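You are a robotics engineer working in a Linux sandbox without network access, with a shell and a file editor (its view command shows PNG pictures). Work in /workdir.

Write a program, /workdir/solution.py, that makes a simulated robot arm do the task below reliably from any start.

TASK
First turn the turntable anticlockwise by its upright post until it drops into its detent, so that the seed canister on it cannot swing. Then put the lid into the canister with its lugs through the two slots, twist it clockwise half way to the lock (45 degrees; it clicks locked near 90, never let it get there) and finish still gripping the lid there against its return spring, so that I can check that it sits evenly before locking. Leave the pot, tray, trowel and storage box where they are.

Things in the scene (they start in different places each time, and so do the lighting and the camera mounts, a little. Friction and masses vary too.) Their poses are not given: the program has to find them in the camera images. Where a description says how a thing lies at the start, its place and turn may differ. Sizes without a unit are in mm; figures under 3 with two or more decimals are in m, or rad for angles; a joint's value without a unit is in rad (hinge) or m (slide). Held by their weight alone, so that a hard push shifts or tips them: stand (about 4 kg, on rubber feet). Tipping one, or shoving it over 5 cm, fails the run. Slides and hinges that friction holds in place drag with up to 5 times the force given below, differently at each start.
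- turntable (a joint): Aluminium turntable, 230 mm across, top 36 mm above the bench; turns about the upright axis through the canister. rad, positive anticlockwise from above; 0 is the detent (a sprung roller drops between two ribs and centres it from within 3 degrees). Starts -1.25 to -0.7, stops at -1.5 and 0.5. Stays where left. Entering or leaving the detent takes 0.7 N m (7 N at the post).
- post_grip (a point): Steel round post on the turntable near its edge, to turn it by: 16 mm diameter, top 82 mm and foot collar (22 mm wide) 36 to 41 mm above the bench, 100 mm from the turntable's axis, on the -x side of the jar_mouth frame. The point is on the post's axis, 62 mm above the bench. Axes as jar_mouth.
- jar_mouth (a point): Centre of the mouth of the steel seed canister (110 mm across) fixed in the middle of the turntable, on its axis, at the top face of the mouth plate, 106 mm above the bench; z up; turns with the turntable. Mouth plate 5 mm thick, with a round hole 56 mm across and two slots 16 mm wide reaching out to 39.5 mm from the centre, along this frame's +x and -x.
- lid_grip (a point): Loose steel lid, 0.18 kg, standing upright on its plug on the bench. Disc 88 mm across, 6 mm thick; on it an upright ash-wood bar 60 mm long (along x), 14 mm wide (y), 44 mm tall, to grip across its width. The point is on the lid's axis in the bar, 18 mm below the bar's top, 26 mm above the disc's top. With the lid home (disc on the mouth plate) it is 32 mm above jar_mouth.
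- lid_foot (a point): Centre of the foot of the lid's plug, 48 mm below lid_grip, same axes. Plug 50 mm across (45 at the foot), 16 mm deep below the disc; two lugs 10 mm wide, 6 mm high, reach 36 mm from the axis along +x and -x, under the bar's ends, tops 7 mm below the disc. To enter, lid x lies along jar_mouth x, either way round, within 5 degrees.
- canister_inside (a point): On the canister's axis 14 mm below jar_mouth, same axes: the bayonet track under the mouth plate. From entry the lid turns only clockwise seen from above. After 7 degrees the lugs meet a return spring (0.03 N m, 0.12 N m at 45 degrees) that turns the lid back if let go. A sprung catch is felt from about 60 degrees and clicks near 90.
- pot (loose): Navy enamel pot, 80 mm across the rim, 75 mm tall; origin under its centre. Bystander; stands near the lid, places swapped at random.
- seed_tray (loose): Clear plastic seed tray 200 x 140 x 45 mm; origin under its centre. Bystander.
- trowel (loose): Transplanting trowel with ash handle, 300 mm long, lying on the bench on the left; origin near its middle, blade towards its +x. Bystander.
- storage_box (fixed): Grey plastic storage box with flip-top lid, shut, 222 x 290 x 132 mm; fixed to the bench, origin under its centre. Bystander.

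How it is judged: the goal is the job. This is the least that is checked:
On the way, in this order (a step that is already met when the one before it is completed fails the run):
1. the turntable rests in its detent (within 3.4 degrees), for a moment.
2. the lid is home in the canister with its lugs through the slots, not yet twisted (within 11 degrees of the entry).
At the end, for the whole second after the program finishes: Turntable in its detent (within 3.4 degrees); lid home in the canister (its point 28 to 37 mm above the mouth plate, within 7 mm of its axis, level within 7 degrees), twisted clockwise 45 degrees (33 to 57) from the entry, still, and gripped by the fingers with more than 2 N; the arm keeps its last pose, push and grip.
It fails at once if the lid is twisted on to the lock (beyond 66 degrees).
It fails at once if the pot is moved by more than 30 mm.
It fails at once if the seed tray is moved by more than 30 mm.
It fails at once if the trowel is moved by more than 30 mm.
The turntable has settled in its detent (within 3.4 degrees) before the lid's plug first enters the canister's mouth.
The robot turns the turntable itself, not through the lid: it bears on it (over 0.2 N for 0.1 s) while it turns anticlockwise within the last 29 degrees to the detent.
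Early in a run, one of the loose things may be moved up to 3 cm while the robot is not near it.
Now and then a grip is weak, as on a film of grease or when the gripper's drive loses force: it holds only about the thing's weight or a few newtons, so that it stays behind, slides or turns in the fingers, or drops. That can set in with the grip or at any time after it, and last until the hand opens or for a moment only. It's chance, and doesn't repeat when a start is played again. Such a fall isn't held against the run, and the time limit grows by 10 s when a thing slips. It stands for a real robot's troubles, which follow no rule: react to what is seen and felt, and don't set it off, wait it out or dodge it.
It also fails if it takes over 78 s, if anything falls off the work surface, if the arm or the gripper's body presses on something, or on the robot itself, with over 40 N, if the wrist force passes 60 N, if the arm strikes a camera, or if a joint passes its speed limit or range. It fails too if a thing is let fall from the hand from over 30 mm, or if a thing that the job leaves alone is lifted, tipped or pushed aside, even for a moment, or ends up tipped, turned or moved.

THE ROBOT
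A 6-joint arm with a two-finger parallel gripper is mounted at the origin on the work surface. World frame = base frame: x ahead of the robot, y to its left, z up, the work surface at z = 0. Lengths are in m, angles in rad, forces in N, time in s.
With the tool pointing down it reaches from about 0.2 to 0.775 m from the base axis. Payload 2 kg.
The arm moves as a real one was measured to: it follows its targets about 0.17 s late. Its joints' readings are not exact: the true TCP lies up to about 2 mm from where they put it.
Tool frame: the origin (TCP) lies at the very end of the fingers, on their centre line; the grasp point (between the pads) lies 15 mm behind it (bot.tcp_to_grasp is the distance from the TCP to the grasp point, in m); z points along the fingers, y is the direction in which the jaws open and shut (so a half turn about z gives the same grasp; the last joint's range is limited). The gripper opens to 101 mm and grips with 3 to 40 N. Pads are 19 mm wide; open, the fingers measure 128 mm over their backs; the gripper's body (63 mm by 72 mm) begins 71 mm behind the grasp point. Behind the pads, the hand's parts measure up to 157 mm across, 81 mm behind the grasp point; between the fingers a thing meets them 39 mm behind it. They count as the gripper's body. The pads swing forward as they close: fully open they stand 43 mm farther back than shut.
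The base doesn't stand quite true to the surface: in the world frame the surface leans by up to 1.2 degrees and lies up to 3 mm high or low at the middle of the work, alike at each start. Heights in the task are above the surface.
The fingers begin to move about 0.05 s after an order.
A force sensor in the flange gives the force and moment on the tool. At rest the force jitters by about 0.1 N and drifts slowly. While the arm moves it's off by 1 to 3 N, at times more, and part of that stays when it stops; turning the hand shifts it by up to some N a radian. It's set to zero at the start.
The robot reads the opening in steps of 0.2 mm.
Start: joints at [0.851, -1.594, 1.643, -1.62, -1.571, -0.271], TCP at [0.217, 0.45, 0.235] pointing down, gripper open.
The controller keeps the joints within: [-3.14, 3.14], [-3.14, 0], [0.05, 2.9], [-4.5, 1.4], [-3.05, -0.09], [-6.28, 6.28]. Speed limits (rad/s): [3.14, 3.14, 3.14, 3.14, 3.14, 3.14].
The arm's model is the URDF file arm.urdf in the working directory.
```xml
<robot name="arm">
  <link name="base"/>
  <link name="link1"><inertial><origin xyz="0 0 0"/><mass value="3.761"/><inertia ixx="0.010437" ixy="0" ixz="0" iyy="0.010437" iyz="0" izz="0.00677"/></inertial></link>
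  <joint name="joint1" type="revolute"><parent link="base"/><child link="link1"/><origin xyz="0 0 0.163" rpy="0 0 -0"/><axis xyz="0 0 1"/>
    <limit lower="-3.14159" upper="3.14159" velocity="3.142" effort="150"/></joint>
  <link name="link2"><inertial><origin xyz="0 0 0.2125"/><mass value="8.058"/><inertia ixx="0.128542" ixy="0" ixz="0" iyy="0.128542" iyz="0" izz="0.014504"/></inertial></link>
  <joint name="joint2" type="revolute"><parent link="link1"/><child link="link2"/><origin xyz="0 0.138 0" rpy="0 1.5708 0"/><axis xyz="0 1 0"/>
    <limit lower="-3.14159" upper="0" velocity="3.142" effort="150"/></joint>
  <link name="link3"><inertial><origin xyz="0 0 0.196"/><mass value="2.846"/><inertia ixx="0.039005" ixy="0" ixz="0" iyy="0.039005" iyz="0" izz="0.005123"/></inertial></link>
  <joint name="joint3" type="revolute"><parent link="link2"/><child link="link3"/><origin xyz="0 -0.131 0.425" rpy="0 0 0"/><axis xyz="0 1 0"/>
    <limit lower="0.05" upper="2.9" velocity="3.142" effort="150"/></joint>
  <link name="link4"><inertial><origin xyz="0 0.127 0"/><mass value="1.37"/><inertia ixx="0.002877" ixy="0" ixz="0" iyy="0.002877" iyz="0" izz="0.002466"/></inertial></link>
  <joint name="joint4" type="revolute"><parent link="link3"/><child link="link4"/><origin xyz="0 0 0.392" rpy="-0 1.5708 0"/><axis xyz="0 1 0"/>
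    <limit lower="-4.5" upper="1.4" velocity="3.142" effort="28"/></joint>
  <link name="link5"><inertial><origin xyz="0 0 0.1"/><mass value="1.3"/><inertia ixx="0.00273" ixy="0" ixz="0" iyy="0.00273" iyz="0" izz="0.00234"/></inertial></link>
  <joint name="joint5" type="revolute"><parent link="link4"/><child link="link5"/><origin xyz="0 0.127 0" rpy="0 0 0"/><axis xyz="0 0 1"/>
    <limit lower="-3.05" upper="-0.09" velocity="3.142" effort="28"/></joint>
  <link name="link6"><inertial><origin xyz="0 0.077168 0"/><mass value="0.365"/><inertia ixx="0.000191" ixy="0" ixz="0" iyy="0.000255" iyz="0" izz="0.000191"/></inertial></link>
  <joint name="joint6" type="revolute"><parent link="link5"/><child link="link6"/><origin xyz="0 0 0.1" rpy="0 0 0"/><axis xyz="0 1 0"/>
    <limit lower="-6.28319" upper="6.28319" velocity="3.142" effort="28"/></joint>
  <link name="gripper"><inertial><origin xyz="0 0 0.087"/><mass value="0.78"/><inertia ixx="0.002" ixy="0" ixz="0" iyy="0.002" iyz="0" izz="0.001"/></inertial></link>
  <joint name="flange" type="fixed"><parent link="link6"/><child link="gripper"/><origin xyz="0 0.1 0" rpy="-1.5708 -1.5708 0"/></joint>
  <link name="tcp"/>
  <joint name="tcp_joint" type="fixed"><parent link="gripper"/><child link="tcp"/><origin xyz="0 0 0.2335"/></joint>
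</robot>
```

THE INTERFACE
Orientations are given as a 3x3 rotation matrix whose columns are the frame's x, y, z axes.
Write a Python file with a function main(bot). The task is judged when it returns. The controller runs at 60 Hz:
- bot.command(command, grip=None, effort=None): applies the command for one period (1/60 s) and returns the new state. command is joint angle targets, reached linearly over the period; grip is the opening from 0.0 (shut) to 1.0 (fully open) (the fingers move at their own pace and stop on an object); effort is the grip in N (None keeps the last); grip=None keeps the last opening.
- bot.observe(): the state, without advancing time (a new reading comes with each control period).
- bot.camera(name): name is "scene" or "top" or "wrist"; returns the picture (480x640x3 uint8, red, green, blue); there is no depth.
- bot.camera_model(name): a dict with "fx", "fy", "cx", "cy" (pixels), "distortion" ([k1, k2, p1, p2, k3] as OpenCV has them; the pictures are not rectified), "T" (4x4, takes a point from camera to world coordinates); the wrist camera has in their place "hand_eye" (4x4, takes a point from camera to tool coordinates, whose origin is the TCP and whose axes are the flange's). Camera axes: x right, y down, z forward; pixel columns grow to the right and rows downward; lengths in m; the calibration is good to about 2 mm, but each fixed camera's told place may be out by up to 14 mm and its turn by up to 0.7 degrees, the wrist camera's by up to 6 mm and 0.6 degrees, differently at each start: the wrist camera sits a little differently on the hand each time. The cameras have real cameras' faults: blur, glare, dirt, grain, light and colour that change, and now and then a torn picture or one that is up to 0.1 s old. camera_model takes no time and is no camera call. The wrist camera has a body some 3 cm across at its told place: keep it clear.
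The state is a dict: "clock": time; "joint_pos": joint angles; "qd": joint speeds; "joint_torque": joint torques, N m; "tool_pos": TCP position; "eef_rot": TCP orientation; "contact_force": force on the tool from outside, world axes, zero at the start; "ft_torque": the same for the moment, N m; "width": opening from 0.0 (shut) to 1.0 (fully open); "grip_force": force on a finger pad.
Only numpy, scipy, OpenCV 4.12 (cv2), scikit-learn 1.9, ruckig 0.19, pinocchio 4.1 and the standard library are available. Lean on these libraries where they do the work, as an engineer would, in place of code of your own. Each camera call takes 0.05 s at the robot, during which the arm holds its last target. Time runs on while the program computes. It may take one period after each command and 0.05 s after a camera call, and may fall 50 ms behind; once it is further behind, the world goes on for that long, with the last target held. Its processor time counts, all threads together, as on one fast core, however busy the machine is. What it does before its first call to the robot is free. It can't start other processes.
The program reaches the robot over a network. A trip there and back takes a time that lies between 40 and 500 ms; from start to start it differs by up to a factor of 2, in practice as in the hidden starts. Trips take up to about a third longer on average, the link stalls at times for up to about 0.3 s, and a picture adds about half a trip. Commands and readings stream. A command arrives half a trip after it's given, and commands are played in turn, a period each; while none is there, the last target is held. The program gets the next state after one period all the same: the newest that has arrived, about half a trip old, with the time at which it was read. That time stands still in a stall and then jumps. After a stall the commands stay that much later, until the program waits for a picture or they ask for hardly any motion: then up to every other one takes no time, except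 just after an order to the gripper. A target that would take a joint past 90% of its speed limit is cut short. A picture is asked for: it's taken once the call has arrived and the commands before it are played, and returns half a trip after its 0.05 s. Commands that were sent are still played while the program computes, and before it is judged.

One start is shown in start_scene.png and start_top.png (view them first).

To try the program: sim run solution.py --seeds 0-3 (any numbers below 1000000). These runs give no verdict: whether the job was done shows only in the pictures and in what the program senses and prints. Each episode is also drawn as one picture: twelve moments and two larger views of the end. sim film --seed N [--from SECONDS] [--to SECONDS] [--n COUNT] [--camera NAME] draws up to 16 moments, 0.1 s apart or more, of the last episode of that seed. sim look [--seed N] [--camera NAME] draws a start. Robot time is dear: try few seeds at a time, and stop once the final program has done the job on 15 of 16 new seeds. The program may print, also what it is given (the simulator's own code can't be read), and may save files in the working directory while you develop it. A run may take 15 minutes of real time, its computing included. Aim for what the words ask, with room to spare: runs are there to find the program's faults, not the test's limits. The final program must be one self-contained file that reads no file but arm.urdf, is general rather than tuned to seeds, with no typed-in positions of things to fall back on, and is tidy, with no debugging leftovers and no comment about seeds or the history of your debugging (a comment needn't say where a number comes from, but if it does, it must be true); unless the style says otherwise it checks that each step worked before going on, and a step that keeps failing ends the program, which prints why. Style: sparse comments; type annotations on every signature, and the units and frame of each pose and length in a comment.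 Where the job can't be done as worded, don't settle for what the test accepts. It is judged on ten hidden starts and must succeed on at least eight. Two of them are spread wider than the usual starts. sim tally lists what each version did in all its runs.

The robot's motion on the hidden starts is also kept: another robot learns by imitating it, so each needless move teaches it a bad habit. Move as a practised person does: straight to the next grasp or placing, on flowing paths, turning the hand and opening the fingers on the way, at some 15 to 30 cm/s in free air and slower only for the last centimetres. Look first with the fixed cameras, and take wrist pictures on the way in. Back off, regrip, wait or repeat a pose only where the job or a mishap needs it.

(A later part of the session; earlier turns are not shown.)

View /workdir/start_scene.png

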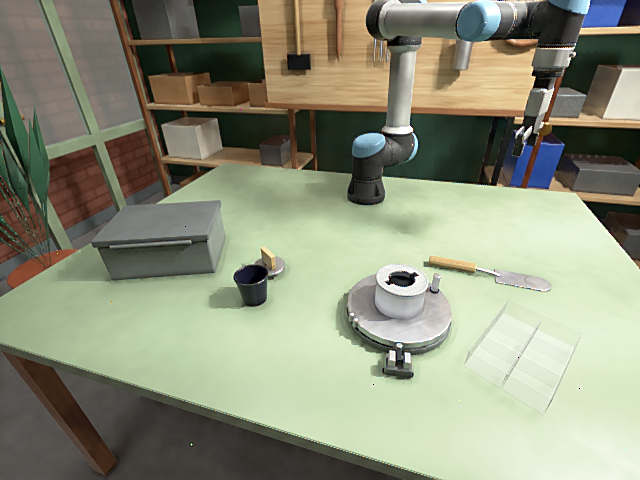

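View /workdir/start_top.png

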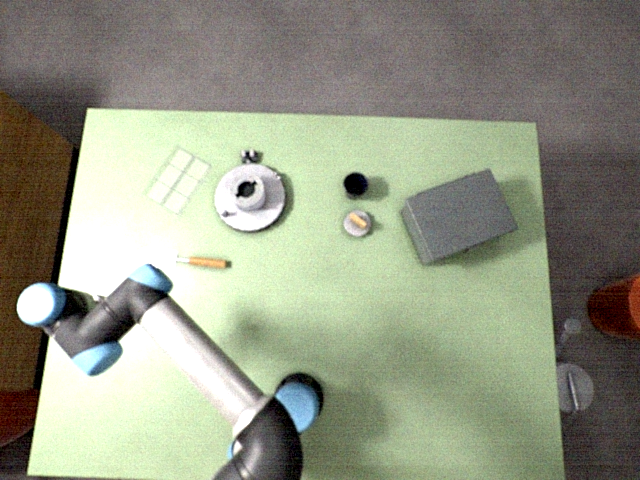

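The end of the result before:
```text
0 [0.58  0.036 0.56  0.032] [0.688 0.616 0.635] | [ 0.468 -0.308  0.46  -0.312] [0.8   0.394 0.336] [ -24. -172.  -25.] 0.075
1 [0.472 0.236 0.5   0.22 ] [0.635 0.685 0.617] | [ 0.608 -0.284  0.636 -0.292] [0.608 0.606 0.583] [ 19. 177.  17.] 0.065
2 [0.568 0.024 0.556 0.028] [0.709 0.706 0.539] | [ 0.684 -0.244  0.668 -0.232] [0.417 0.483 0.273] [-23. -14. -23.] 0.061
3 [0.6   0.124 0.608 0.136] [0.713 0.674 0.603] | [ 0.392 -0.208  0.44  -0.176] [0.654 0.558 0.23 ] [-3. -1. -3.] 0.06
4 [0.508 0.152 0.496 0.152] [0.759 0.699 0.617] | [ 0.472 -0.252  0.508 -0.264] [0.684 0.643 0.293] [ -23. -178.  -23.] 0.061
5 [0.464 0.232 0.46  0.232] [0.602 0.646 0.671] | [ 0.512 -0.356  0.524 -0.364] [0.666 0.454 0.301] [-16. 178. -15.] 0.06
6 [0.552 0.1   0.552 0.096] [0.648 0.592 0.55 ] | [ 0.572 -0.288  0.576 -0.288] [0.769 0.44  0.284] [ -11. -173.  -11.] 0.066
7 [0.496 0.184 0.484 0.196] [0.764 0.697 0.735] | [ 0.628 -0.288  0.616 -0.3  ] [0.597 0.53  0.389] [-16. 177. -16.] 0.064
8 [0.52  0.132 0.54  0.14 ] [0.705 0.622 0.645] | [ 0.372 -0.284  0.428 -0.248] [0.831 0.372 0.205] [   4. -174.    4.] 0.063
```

```bash
cd /workdir; (cat dev/base.py; cat <<'E'
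import pickle,os
def main(bot):
    arm=Arm(bot);d={}
    for n in("top","scene"): d[n]=(bot.camera(n),bot.camera_model(n))
    d['wm']=bot.camera_model('wrist');d['pics']=[]
    def pic(tag):
        arm.hold(.5);t=arm.state['clock'];im=bot.camera('wrist');s=bot.observe();d['pics'].append((tag,im,s))
    pic('start')
    V=[View(d[n][0],d[n][1],d[n][1]['T']) for n in('top','scene')]
    st,ld,a=coarse(V);c=st[0][0];l=ld[0][0];a=a[2];d['coarse']=(c,l,a)
    def go(p,z,yaw,back=.04,side=0,grip=None):
        yaw=np.radians(yaw);arm.move([p[0]-back*np.cos(yaw)-side*np.sin(yaw),p[1]-back*np.sin(yaw)+side*np.cos(yaw),z,yaw],grip=grip)
    b=c+.15*np.array([np.cos(a),np.sin(a),0])
    go(c,.2,80,0.01,.07);pic('tt')
    go(b,.13,np.degrees(a)+90,.04,.02);pic('tt')
    go(c,.15,180);pic('tt')
    go(c,.15,270);pic('tt')
    go(l,.15,225,.03);pic('lid')
    go(l,.13,135,.03);pic('lid')
    go(l,.13,45,.03,grip=.35);pic('lid')
    go(c,.15,0,grip=.35);pic('tt')
    go(b,.13,np.degrees(a),.07,grip=.14);pic('tt')
    d['log']=arm.log
    k=0
    while os.path.exists(f'dev/p1_{k}.pkl'):k+=1
    pickle.dump(d,open(f'dev/p1_{k}.pkl','wb')); print('saved',k)
E
) > dev/probe1.py; sim run dev/probe1.py --seeds 0;  sim run dev/probe1.py --seeds 1
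cat > dev/v2.py <<'E'
import pickle,cv2,numpy as np,sys
def grid(L,n=3): return np.vstack([np.hstack(L[i:i+n]) for i in range(0,len(L),n)])[...,::-1]
for k in (0,1):
    d=pickle.load(open(f'dev/p1_{k}.pkl','rb'))
    cv2.imwrite(f'dev/g{k}.png',grid([p[1] for p in d['pics'][1:]]))
np.set_printoptions(precision=4,suppress=True,linewidth=170)
for i,(a,s) in enumerate(d['log'][:260]):
    if i%6==0: print(i,round(s['clock'],3),a,s['tool_pos']-a[:3],s['contact_force'])
print([p[2]['clock'] for p in d['pics']])
E
python3 dev/v2.py
```

View /workdir/dev/g0.png

View /workdir/dev/g1.png

```text
seed 0: ran (21.35 s, 0.07 s of it while the program computed)
  peaks (forces smoothed over 0.04 s; joint_speed as a share of its limit): {'wrist_N': 1.51, 'joint_speed': 0.66}
  printed:
    saved 0
seed 0 drawn, picture: /workdir/pics/film_10_0.png
1 run
seed 1: ran (21.47 s, 0.08 s of it while the program computed)
  peaks (forces smoothed over 0.04 s; joint_speed as a share of its limit): {'wrist_N': 1.52, 'joint_speed': 0.67}
  printed:
    saved 1
seed 1 drawn, picture: /workdir/pics/film_11_1.png
1 run
0 0.225 [0.2169 0.4505 0.235  1.122 ] [ 0. -0.  0.] [-0.1151 -0.1492 -0.2212]
6 0.317 [0.2169 0.4505 0.235  1.122 ] [-0. -0.  0.] [-0.0468  0.017   0.0945]
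12 0.425 [0.2169 0.4505 0.235  1.122 ] [ 0.  0. -0.] [-0.0871  0.1638 -0.2115]
18 0.525 [0.2169 0.4505 0.235  1.122 ] [-0. -0. -0.] [ 0.2292  0.0446 -0.0354]
24 0.625 [0.2169 0.4505 0.235  1.122 ] [-0.  0.  0.] [ 0.2685  0.2119 -0.1795]
30 0.933 [0.2169 0.4505 0.235  1.122 ] [-0. -0. -0.] [-0.1861  0.3569  0.0367]
36 1.033 [0.2179 0.4494 0.2348 1.1234] [-0.0009  0.0011  0.0002] [-0.0537 -0.0092  0.0781]
42 1.133 [0.2223 0.4443 0.234  1.1299] [-0.0051  0.0059  0.001 ] [0.0078 0.3756 0.1359]
48 1.233 [0.2317 0.4335 0.2322 1.1439] [-0.0128  0.0147  0.0025] [-0.7271  1.2709  0.1522]
54 1.333 [0.2464 0.4166 0.2294 1.1659] [-0.0225  0.026   0.0043] [0.1434 0.601  0.8186]
60 1.425 [0.2659 0.3942 0.2257 1.1948] [-0.0339  0.0392  0.0065] [ 0.6818  2.1706 -0.3481]
66 1.533 [0.2887 0.3679 0.2214 1.2288] [-0.0416  0.0485  0.008 ] [-0.5984  2.4021  0.437 ]
72 1.633 [0.3132 0.3397 0.2167 1.2652] [-0.0493  0.0576  0.0095] [-0.7465  2.1658 -0.3796]
78 1.725 [0.3374 0.3119 0.2121 1.3012] [-0.0558  0.0655  0.0108] [-0.5364  1.3481  0.0386]
84 1.825 [0.3593 0.2866 0.208  1.3338] [-0.0552  0.0652  0.0108] [0.7544 1.9899 1.164 ]
90 1.933 [0.3773 0.2659 0.2046 1.3606] [-0.0478  0.0569  0.0094] [ 2.1725  1.458  -0.7692]
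96 2.033 [0.3903 0.251  0.2021 1.3799] [-0.0389  0.0465  0.0076] [ 1.316   1.722  -0.1538]
102 2.125 [0.398  0.2422 0.2006 1.3913] [-0.0293  0.0351  0.0057] [0.8764 1.8044 0.0388]
108 2.225 [0.401  0.2387 0.2001 1.3957] [-0.0177  0.0213  0.0034] [ 3.2279  2.1878 -0.0331]
114 2.325 [0.4013 0.2383 0.2    1.3963] [-0.0083  0.01    0.0017] [ 1.6875  0.9624 -0.0262]
120 2.425 [0.4013 0.2383 0.2    1.3963] [-0.0031  0.0037  0.0006] [1.4592 1.095  0.0351]
126 2.533 [0.4013 0.2383 0.2    1.3963] [-0.001   0.0011  0.0001] [ 0.8401  1.958  -0.1865]
132 2.633 [0.4013 0.2383 0.2    1.3963] [-0.0003  0.0004  0.    ] [ 1.0353  1.9111 -0.1115]
138 2.733 [0.4013 0.2383 0.2    1.3963] [-0.0001  0.0001  0.    ] [ 0.6229  2.0889 -0.4825]
144 2.958 [0.4013 0.2383 0.2    1.3963] [-0.  0. -0.] [ 0.5253  2.1106 -0.2147]
150 3.058 [0.4035 0.2383 0.1993 1.4012] [-0.0022  0.      0.0007] [ 0.9896  1.929  -0.1908]
156 3.158 [0.4133 0.2382 0.1959 1.4236] [-0.0114  0.0002  0.0039] [ 1.1237  1.679  -0.3374]
162 3.25 [0.433  0.2379 0.1893 1.4684] [-0.0281  0.0004  0.0096] [ 1.3339  2.0091 -0.6009]
168 3.358 [0.4615 0.2376 0.1796 1.5335] [-0.0459  0.0007  0.0159] [-0.7491  2.0415  0.3338]
174 3.458 [0.4957 0.2371 0.168  1.6115] [-0.0613  0.0011  0.0214] [0.1785 1.4494 1.2236]
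180 3.558 [0.5312 0.2367 0.156  1.6923] [-0.07    0.0013  0.0247] [-0.0134  1.8082 -0.2015]
186 3.65 [0.5631 0.2363 0.1452 1.765 ] [-0.0725  0.0013  0.0258] [ 1.0782  2.8052 -0.999 ]
192 3.758 [0.5874 0.236  0.137  1.8206] [-0.0606  0.0012  0.0218] [ 2.6459  3.7179 -1.2393]
198 3.858 [0.6021 0.2358 0.132  1.8541] [-0.0447  0.0008  0.0161] [ 2.2352  3.3939 -0.5078]
204 3.958 [0.6076 0.2358 0.1301 1.8665] [-0.0263  0.0005  0.0094] [ 2.0666  3.678  -1.6059]
210 4.058 [0.608  0.2358 0.13   1.8675] [-0.0114  0.0001  0.0039] [ 3.6046  4.1194 -0.5783]
216 4.158 [0.608  0.2358 0.13   1.8675] [-0.0041 -0.      0.0011] [2.7041 4.0277 0.116 ]
222 4.25 [0.608  0.2358 0.13   1.8675] [-0.0015 -0.      0.0003] [ 2.1358  3.6951 -0.308 ]
228 4.358 [0.608  0.2358 0.13   1.8675] [-0.0004 -0.      0.0001] [ 1.7221  4.5951 -0.3487]
234 4.45 [0.608  0.2358 0.13   1.8675] [-0.0001 -0.      0.    ] [ 1.4004  3.8703 -0.4248]
240 4.675 [0.608  0.2358 0.13   1.8679] [ 0. -0. -0.] [ 1.4445  3.7111 -0.5622]
246 4.775 [0.6064 0.2358 0.1303 1.8889] [ 0.0016  0.     -0.0003] [ 1.5801  4.1746 -0.1158]
252 4.867 [0.6007 0.2358 0.1315 1.9649] [ 0.007   0.     -0.0015] [2.6346 3.7333 0.0799]
258 4.975 [0.5901 0.2358 0.1337 2.1057] [ 0.015  -0.0001 -0.0033] [2.83   3.8837 0.2349]
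[0.8333, 2.9333, 4.6417, 6.3167, 8.2333, 11.6583, 13.5833, 15.5083, 18.9167, 20.1583]
```

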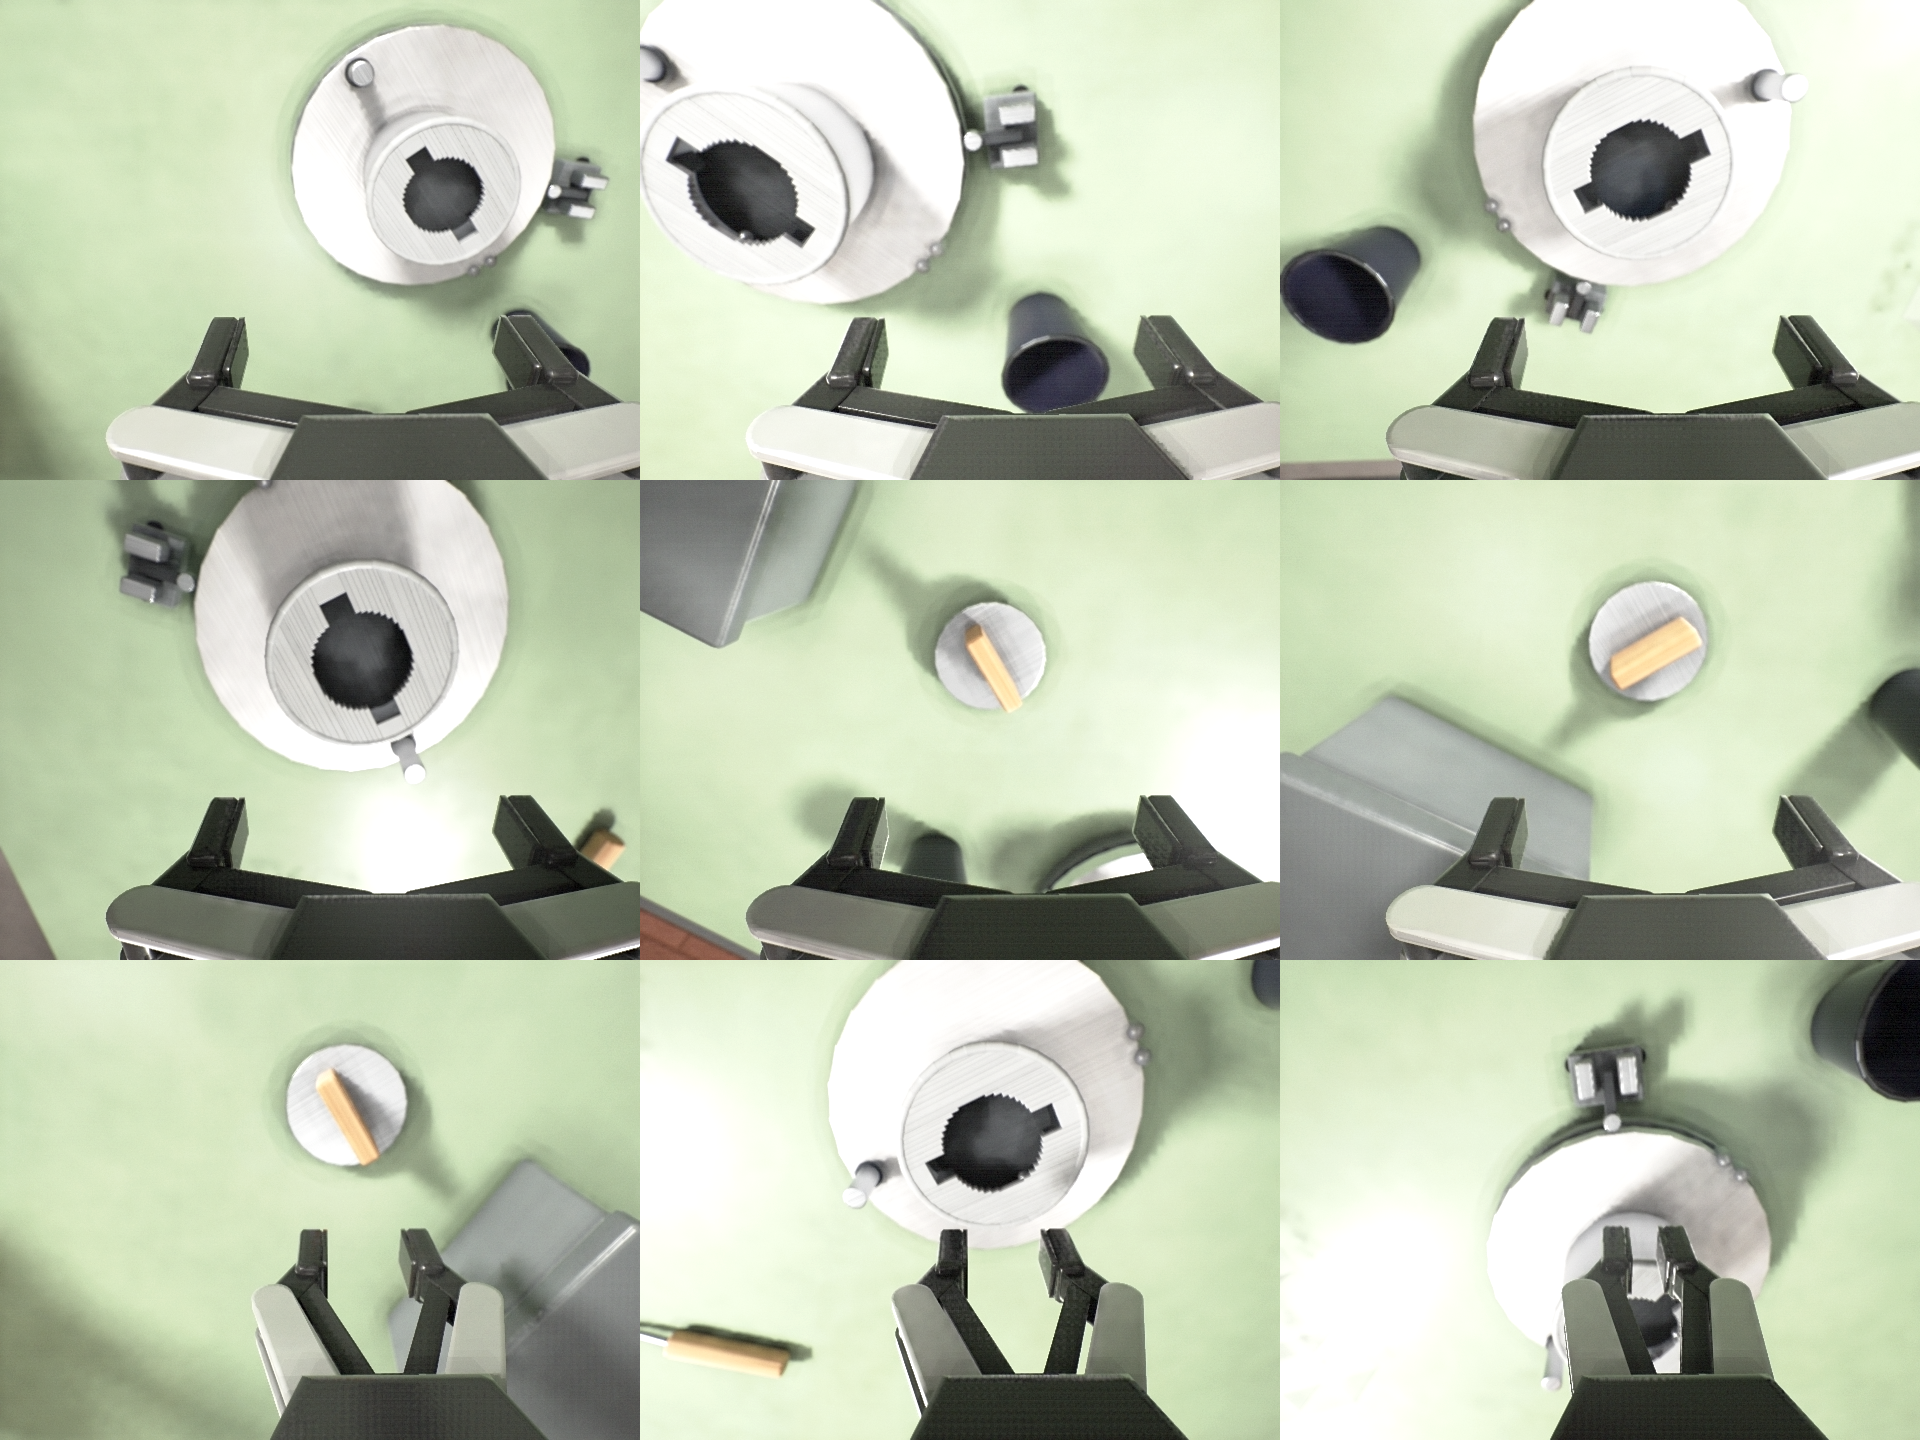

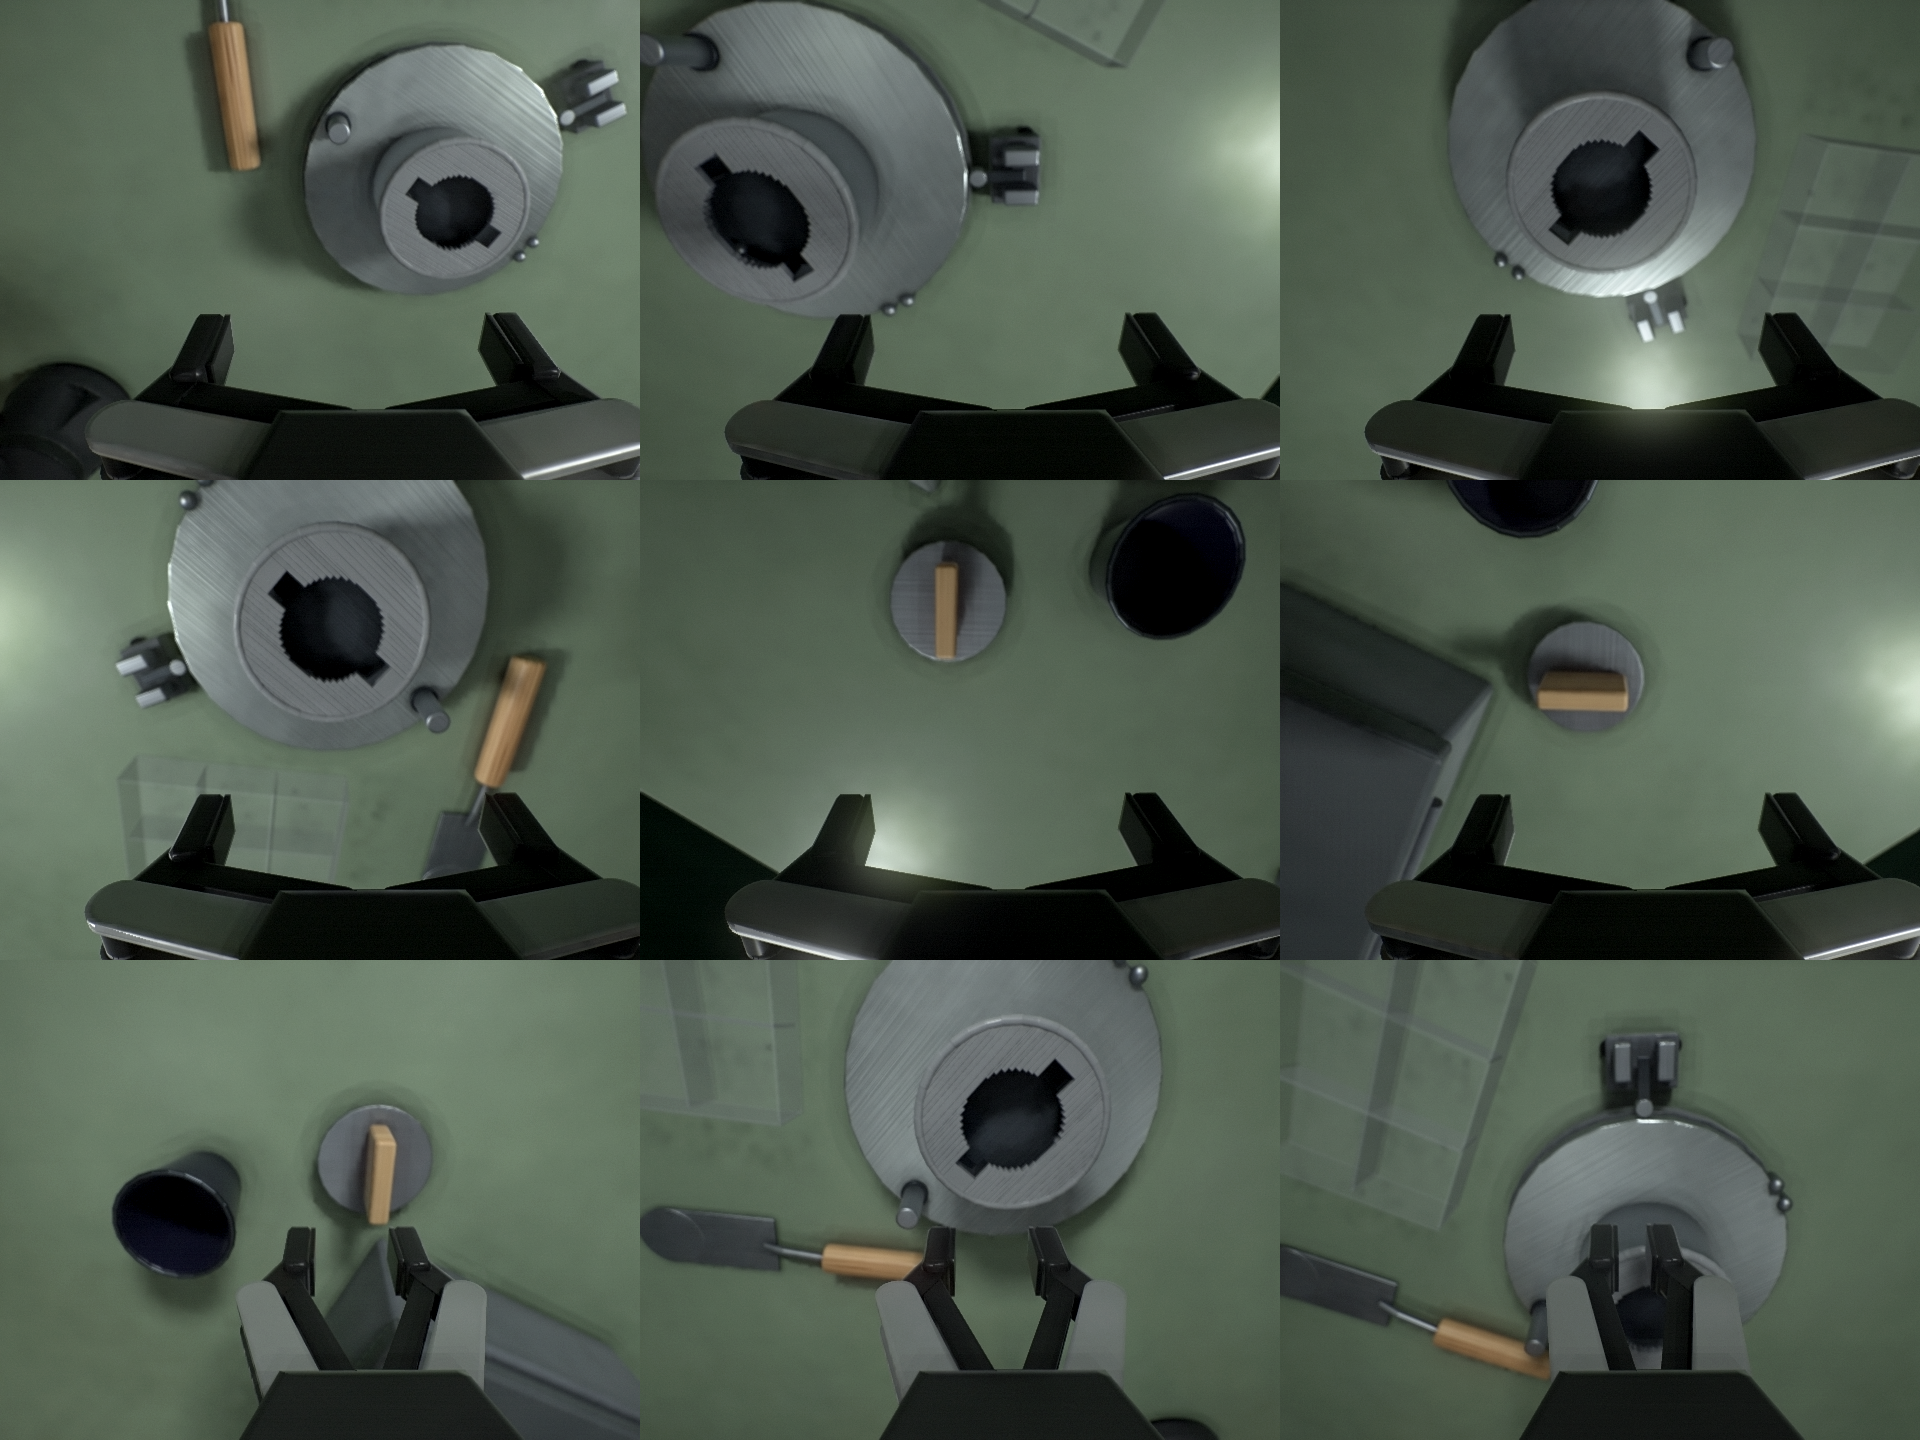

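```bash
cd /workdir; cat > dev/fit.py <<'E'
from base import *
from scipy.optimize import least_squares
np.set_printoptions(precision=2,suppress=True,linewidth=170)
def circle(r,z,n,c=(0,0),a0=0,a1=2*np.pi):
    a=a0+(np.arange(n)+.5)/n*(a1-a0)
    return np.stack([c[0]+r*np.cos(a),c[1]+r*np.sin(a),z+0*a,-np.sin(a),np.cos(a),0*a],-1)
def poly(pts,n):
    pts=np.array(pts,float);o=[]
    for a,b in zip(pts,pts[1:]):
        u=((np.arange(n)+1)/(n+1))[:,None];o.append(np.c_[a+u*(b-a),np.tile((b-a)/np.linalg.norm(b-a),(n,1))])
    return np.vstack(o)
def delta(x):
    T=np.eye(4);T[:3,:3]=cv2.Rodrigues(np.array(x[3:6],float))[0];T[:3,3]=x[:3];return T
def search(view,T,E,reach):
    p=view.project(apply(T,E[:,:3]));t=view.project(apply(T,E[:,:3]+1e-4*E[:,3:6]))-p
    n=np.c_[t[:,1],-t[:,0]]/np.linalg.norm(t,axis=1)[:,None]
    s=np.arange(-reach-1,reach+1.01,.5)
    px=(p[:,None]+s[None,:,None]*n[:,None]).astype(np.float32)
    c=cv2.remap(view.img,px,None,cv2.INTER_CUBIC,borderMode=cv2.BORDER_REPLICATE)
    g=np.linalg.norm(c[:,2:]-c[:,:-2],axis=-1);m=g[:,1:-1];s=s[2:-2]
    pk=(m>=g[:,:-2])&(m>g[:,2:])
    i=np.argmax(pk*m*np.exp(-(s/reach)**2),1);r=np.arange(len(p))
    a,b,c=g[r,i],g[r,i+1],g[r,i+2]
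    off=s[i]+.25*(a-c)/np.minimum(a-2*b+c,-1e-6)
    ok=pk[r,i]&(b>3)&(p[:,0]>5)&(p[:,0]<634)&(p[:,1]>5)&(p[:,1]<view.maxrow)
    return p+np.where(ok,off,0)[:,None]*n,n,ok
def tool(s):
    T=np.eye(4);T[:3,:3]=s['eef_rot'];T[:3,3]=s['tool_pos'];return T
def jar(g):
    rh,rc,zc,rt,zt,sw,sl=g
    return np.vstack([circle(rh,0,24,a0=.35,a1=np.pi-.35),circle(rh,0,24,a0=np.pi+.35,a1=2*np.pi-.35)]+
      [poly([(s*.029,-sw,0),(s*sl,-sw,0),(s*sl,sw,0),(s*.029,sw,0)],5) for s in(1,-1)]+[circle(rc,zc,48),circle(rt,zt,72),circle(.008,-.024,12,(-.1,0))])
def lidm(g):
    r,z,w,l=g
    return np.vstack([circle(r,z,48)]+[poly([(-l,-w,.0175),(l,-w,.0175),(l,w,.0175),(-l,w,.0175),(-l,-w,.0175)],6)])
def draw(view,T,E,im,sc=1,col=(255,0,0)):
    for p in view.project(apply(T,E[:,:3])): cv2.circle(im,tuple(np.round(((p+.5)*sc-.5)*16).astype(int)),16,col,-1,cv2.LINE_AA,4)
E
cat > dev/ba.py <<'E'
from fit import *
import pickle,sys
for k in map(int,sys.argv[1:]):
    d=pickle.load(open(f'dev/p1_{k}.pkl','rb'));H=d['wm']['hand_eye'];c,l,a=d['coarse']
    V=[]
    for tag,im,s in d['pics'][1:]:
        v=View(im,d['wm'],tool(s)@H);v.tool=tool(s);v.tag=tag;v.maxrow=305 if s['width']>.9 else 258;V.append(v)
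    g0=np.array([.029,.055,-.001,.115,-.07,.008,.0395]);l0=np.array([.044,-.026,.007,.03])
    obs=[];Ts=[]
    for v in V[:-1]:
        if v.tag=='tt':
            G=grid(c-.17,c+.17,.002);p=peak(G,ring_score(v,G,.115,.036)+ring_score(v,G,.055,.106)+ring_score(v,G,.029,.106))+.106*UP;E=jar(g0);ys=a-np.arange(.5,1.5,.02)
        else:
            G=grid(l-.1,l+.1,.002);p=peak(G,ring_score(v,G,.044,.022))+.048*UP;E=lidm(l0)
            w=woodness(v.colours(G+.06*UP),np.median(v.img[:250],axis=(0,1)))>.5;e=np.linalg.eigh(np.cov(G[w][:,:2].T))[1][:,1];ys=[wrap(np.arctan2(e[1],e[0])-.8,np.pi)+.8]
        def sc(y):
            q,n,ok=search(v,pose(p,y),E,3);return (ok*np.exp(-np.sum((q-v.project(apply(pose(p,y),E[:,:3])))**2,1)/8)).sum()
        T=pose(p,max(ys,key=sc))
        for reach in(8,5,3,2):
            q,n,ok=search(v,T,E,reach)
            r=least_squares(lambda x:np.r_[(np.sum((v.project(apply(T@delta(x),E[:,:3]))-q)*n,1))[ok],x[3:5]*100],np.zeros(6),loss='cauchy',f_scale=.7,x_scale=.01)
            T=T@delta(r.x)
        print(v.tag,T[:3,3]*1e3,np.degrees(Rotation.from_matrix(T[:3,:3]).as_euler('zxy')),ok.sum(),np.median(abs(r.fun)))
        obs.append((q,n,ok));Ts.append(T)
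    TJ=Ts[0];TL=Ts[4]
    def res(x):
        o=[]
        for v,(q,n,ok) in zip(V,obs):
            v.T=v.tool@H@delta(x[:6])
            P=apply(TJ@delta(x[6:12]),jar(g0+x[18:25])[:,:3]) if v.tag=='tt' else apply(TL@delta(x[12:18]),lidm(l0+x[25:])[:,:3])
            o.append(np.sum((v.project(P)-q)*n,1)[ok])
        return np.r_[np.concatenate(o),x[18:]*1000]
    r=least_squares(res,np.zeros(29),loss='soft_l1',f_scale=.5,x_scale=.01);x=r.x;res(x)
    TJ=TJ@delta(x[6:12]);TL=TL@delta(x[12:18])
    print('he',x[:3]*1e3,np.degrees(x[3:6]),'med',np.median(abs(r.fun)))
    print('jar',TJ[:3,3]*1e3,TJ[:3,2]*1e3,'lid',TL[:3,3]*1e3,TL[:3,2]*1e3,(g0+x[18:25])*1e3,(l0+x[25:])*1e3)
    pickle.dump((x[:6],TJ,TL),open(f'dev/ba_{k}.pkl','wb'))
    ims=[]
    for v in V:
        im=v.raw.copy();draw(v,*((TJ,jar(g0+x[18:25])) if v.tag=='tt' else (TL,lidm(l0+x[25:]))),im);ims.append(im[:330])
    cv2.imwrite(f'dev/g{k}.png',np.vstack([np.hstack(ims[i:i+3]) for i in(0,3,6)])[...,::-1])
E
sim run dev/probe1.py --seeds 4 | head -3; python3 dev/ba.py 0 1 2
```

View /workdir/dev/g2.png

```text
seed 4: ran (21.11 s, 0.09 s of it while the program computed)
  peaks (forces smoothed over 0.04 s; joint_speed as a share of its limit): {'wrist_N': 1.94, 'joint_speed': 0.66}
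  printed:
tt [576.95  35.61 102.62] [-64.17  -0.79  -0.39] 208 0.5530714322781201
tt [572.58  32.97 105.55] [-74.16  -0.38  -0.93] 143 0.4961651073927711
tt [580.34  38.75 104.2 ] [-63.98  -0.72  -0.58] 178 0.4062810176821161
tt [575.85  42.62 103.85] [-63.98   0.22  -1.18] 188 0.5677295108035763
lid [ 480.67 -293.74   41.36] [48.04  1.37  2.34] 65 0.4246429215051721
lid [ 479.81 -298.59   40.21] [93.38 -1.59 -0.29] 70 0.40814609979272454
lid [ 472.57 -300.44   37.38] [76.9  -0.07 -0.36] 71 0.27715825529752847
tt [572.19  38.03 104.87] [-63.98   0.35  -0.52] 168 0.5292419580140515
he [  -1.53 -212.21  448.43] [ 0.56 -0.16  1.42] med 0.6951988320692091
jar [ 576.29   38.63 -390.31] [-12.52   6.56 999.9 ] lid [ 475.89 -296.7  -452.97] [-13.49  -4.41 999.9 ] [ 28.39  54.78  -1.06 115.2  -72.43   7.83  39.21] [ 46.63 -26.47   6.8   30.51]
tt [477.14 219.9  102.28] [-42.19  -0.37  -0.53] 210 0.49815283137064587
tt [476.2  213.74 103.12] [-42.    -0.81  -1.07] 165 0.5122462187078625
tt [484.28 216.3  101.17] [-42.18  -0.25  -0.85] 195 0.5027719905214594
tt [485.92 224.88 101.8 ] [-42.19   0.61  -0.86] 185 0.44030686111180684
lid [ 613.44 -322.09   43.14] [41.03 -0.98  0.96] 71 0.46263448723878764
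lid [ 605.68 -327.72   43.91] [41.71 -0.24 -0.33] 71 0.4475201040755775
lid [ 600.59 -321.12   44.58] [43.52  0.43 -0.43] 64 0.2822974404398736
tt [476.97 226.24 100.44] [-42.26   0.04  -0.27] 161 0.6087365609419334
he [    0.   -1514.29  3227.61] [ 0.57 -0.6   1.37] med 0.514936965634876
jar [  480.38   221.47 -3460.75] [-12.4    3.66 999.92] lid [  605.67  -320.91 -3518.02] [ -2.81  17.32 999.85] [ 28.28  54.22  -0.55 113.87 -70.77   7.74  39.05] [ 43.56 -27.86   6.17  28.97]
tt [518.57 152.86  95.45] [-67.87  -0.67  -0.79] 207 0.4413930574990821
tt [514.04 149.68  97.16] [-104.19   -0.49   -0.76] 161 0.5099196867003147
tt [518.83 151.18  95.74] [-75.98  -0.49  -0.88] 182 0.5471806067325051
tt [519.01 153.26  95.34] [-67.75  -0.    -0.97] 193 0.5411652191457071
lid [ 473.67 -245.82   34.41] [ 5.89 -0.08 -0.79] 72 0.4013306163625161
lid [ 472.51 -246.77   33.13] [ 5.87 -2.18 -0.79] 71 0.39061259580356344
lid [ 470.22 -246.44   30.59] [ 5.15 -1.73 -0.16] 72 0.3459348985552738
tt [519.74 150.18 100.63] [-104.93    0.89   -1.17] 125 0.5852398464940505
he [    29.03   6384.05 -13610.48] [ 0.25 -0.33  1.45] med 0.9523876771877068
jar [  518.57   151.65 15131.95] [-11.05   8.62 999.9 ] lid [  472.23  -246.15 15070.71] [ -8.99  20.31 999.75] [ 29.63  56.85  -0.33 119.59 -70.05   2.53  39.98] [ 43.02 -24.24   6.62  29.43]
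```

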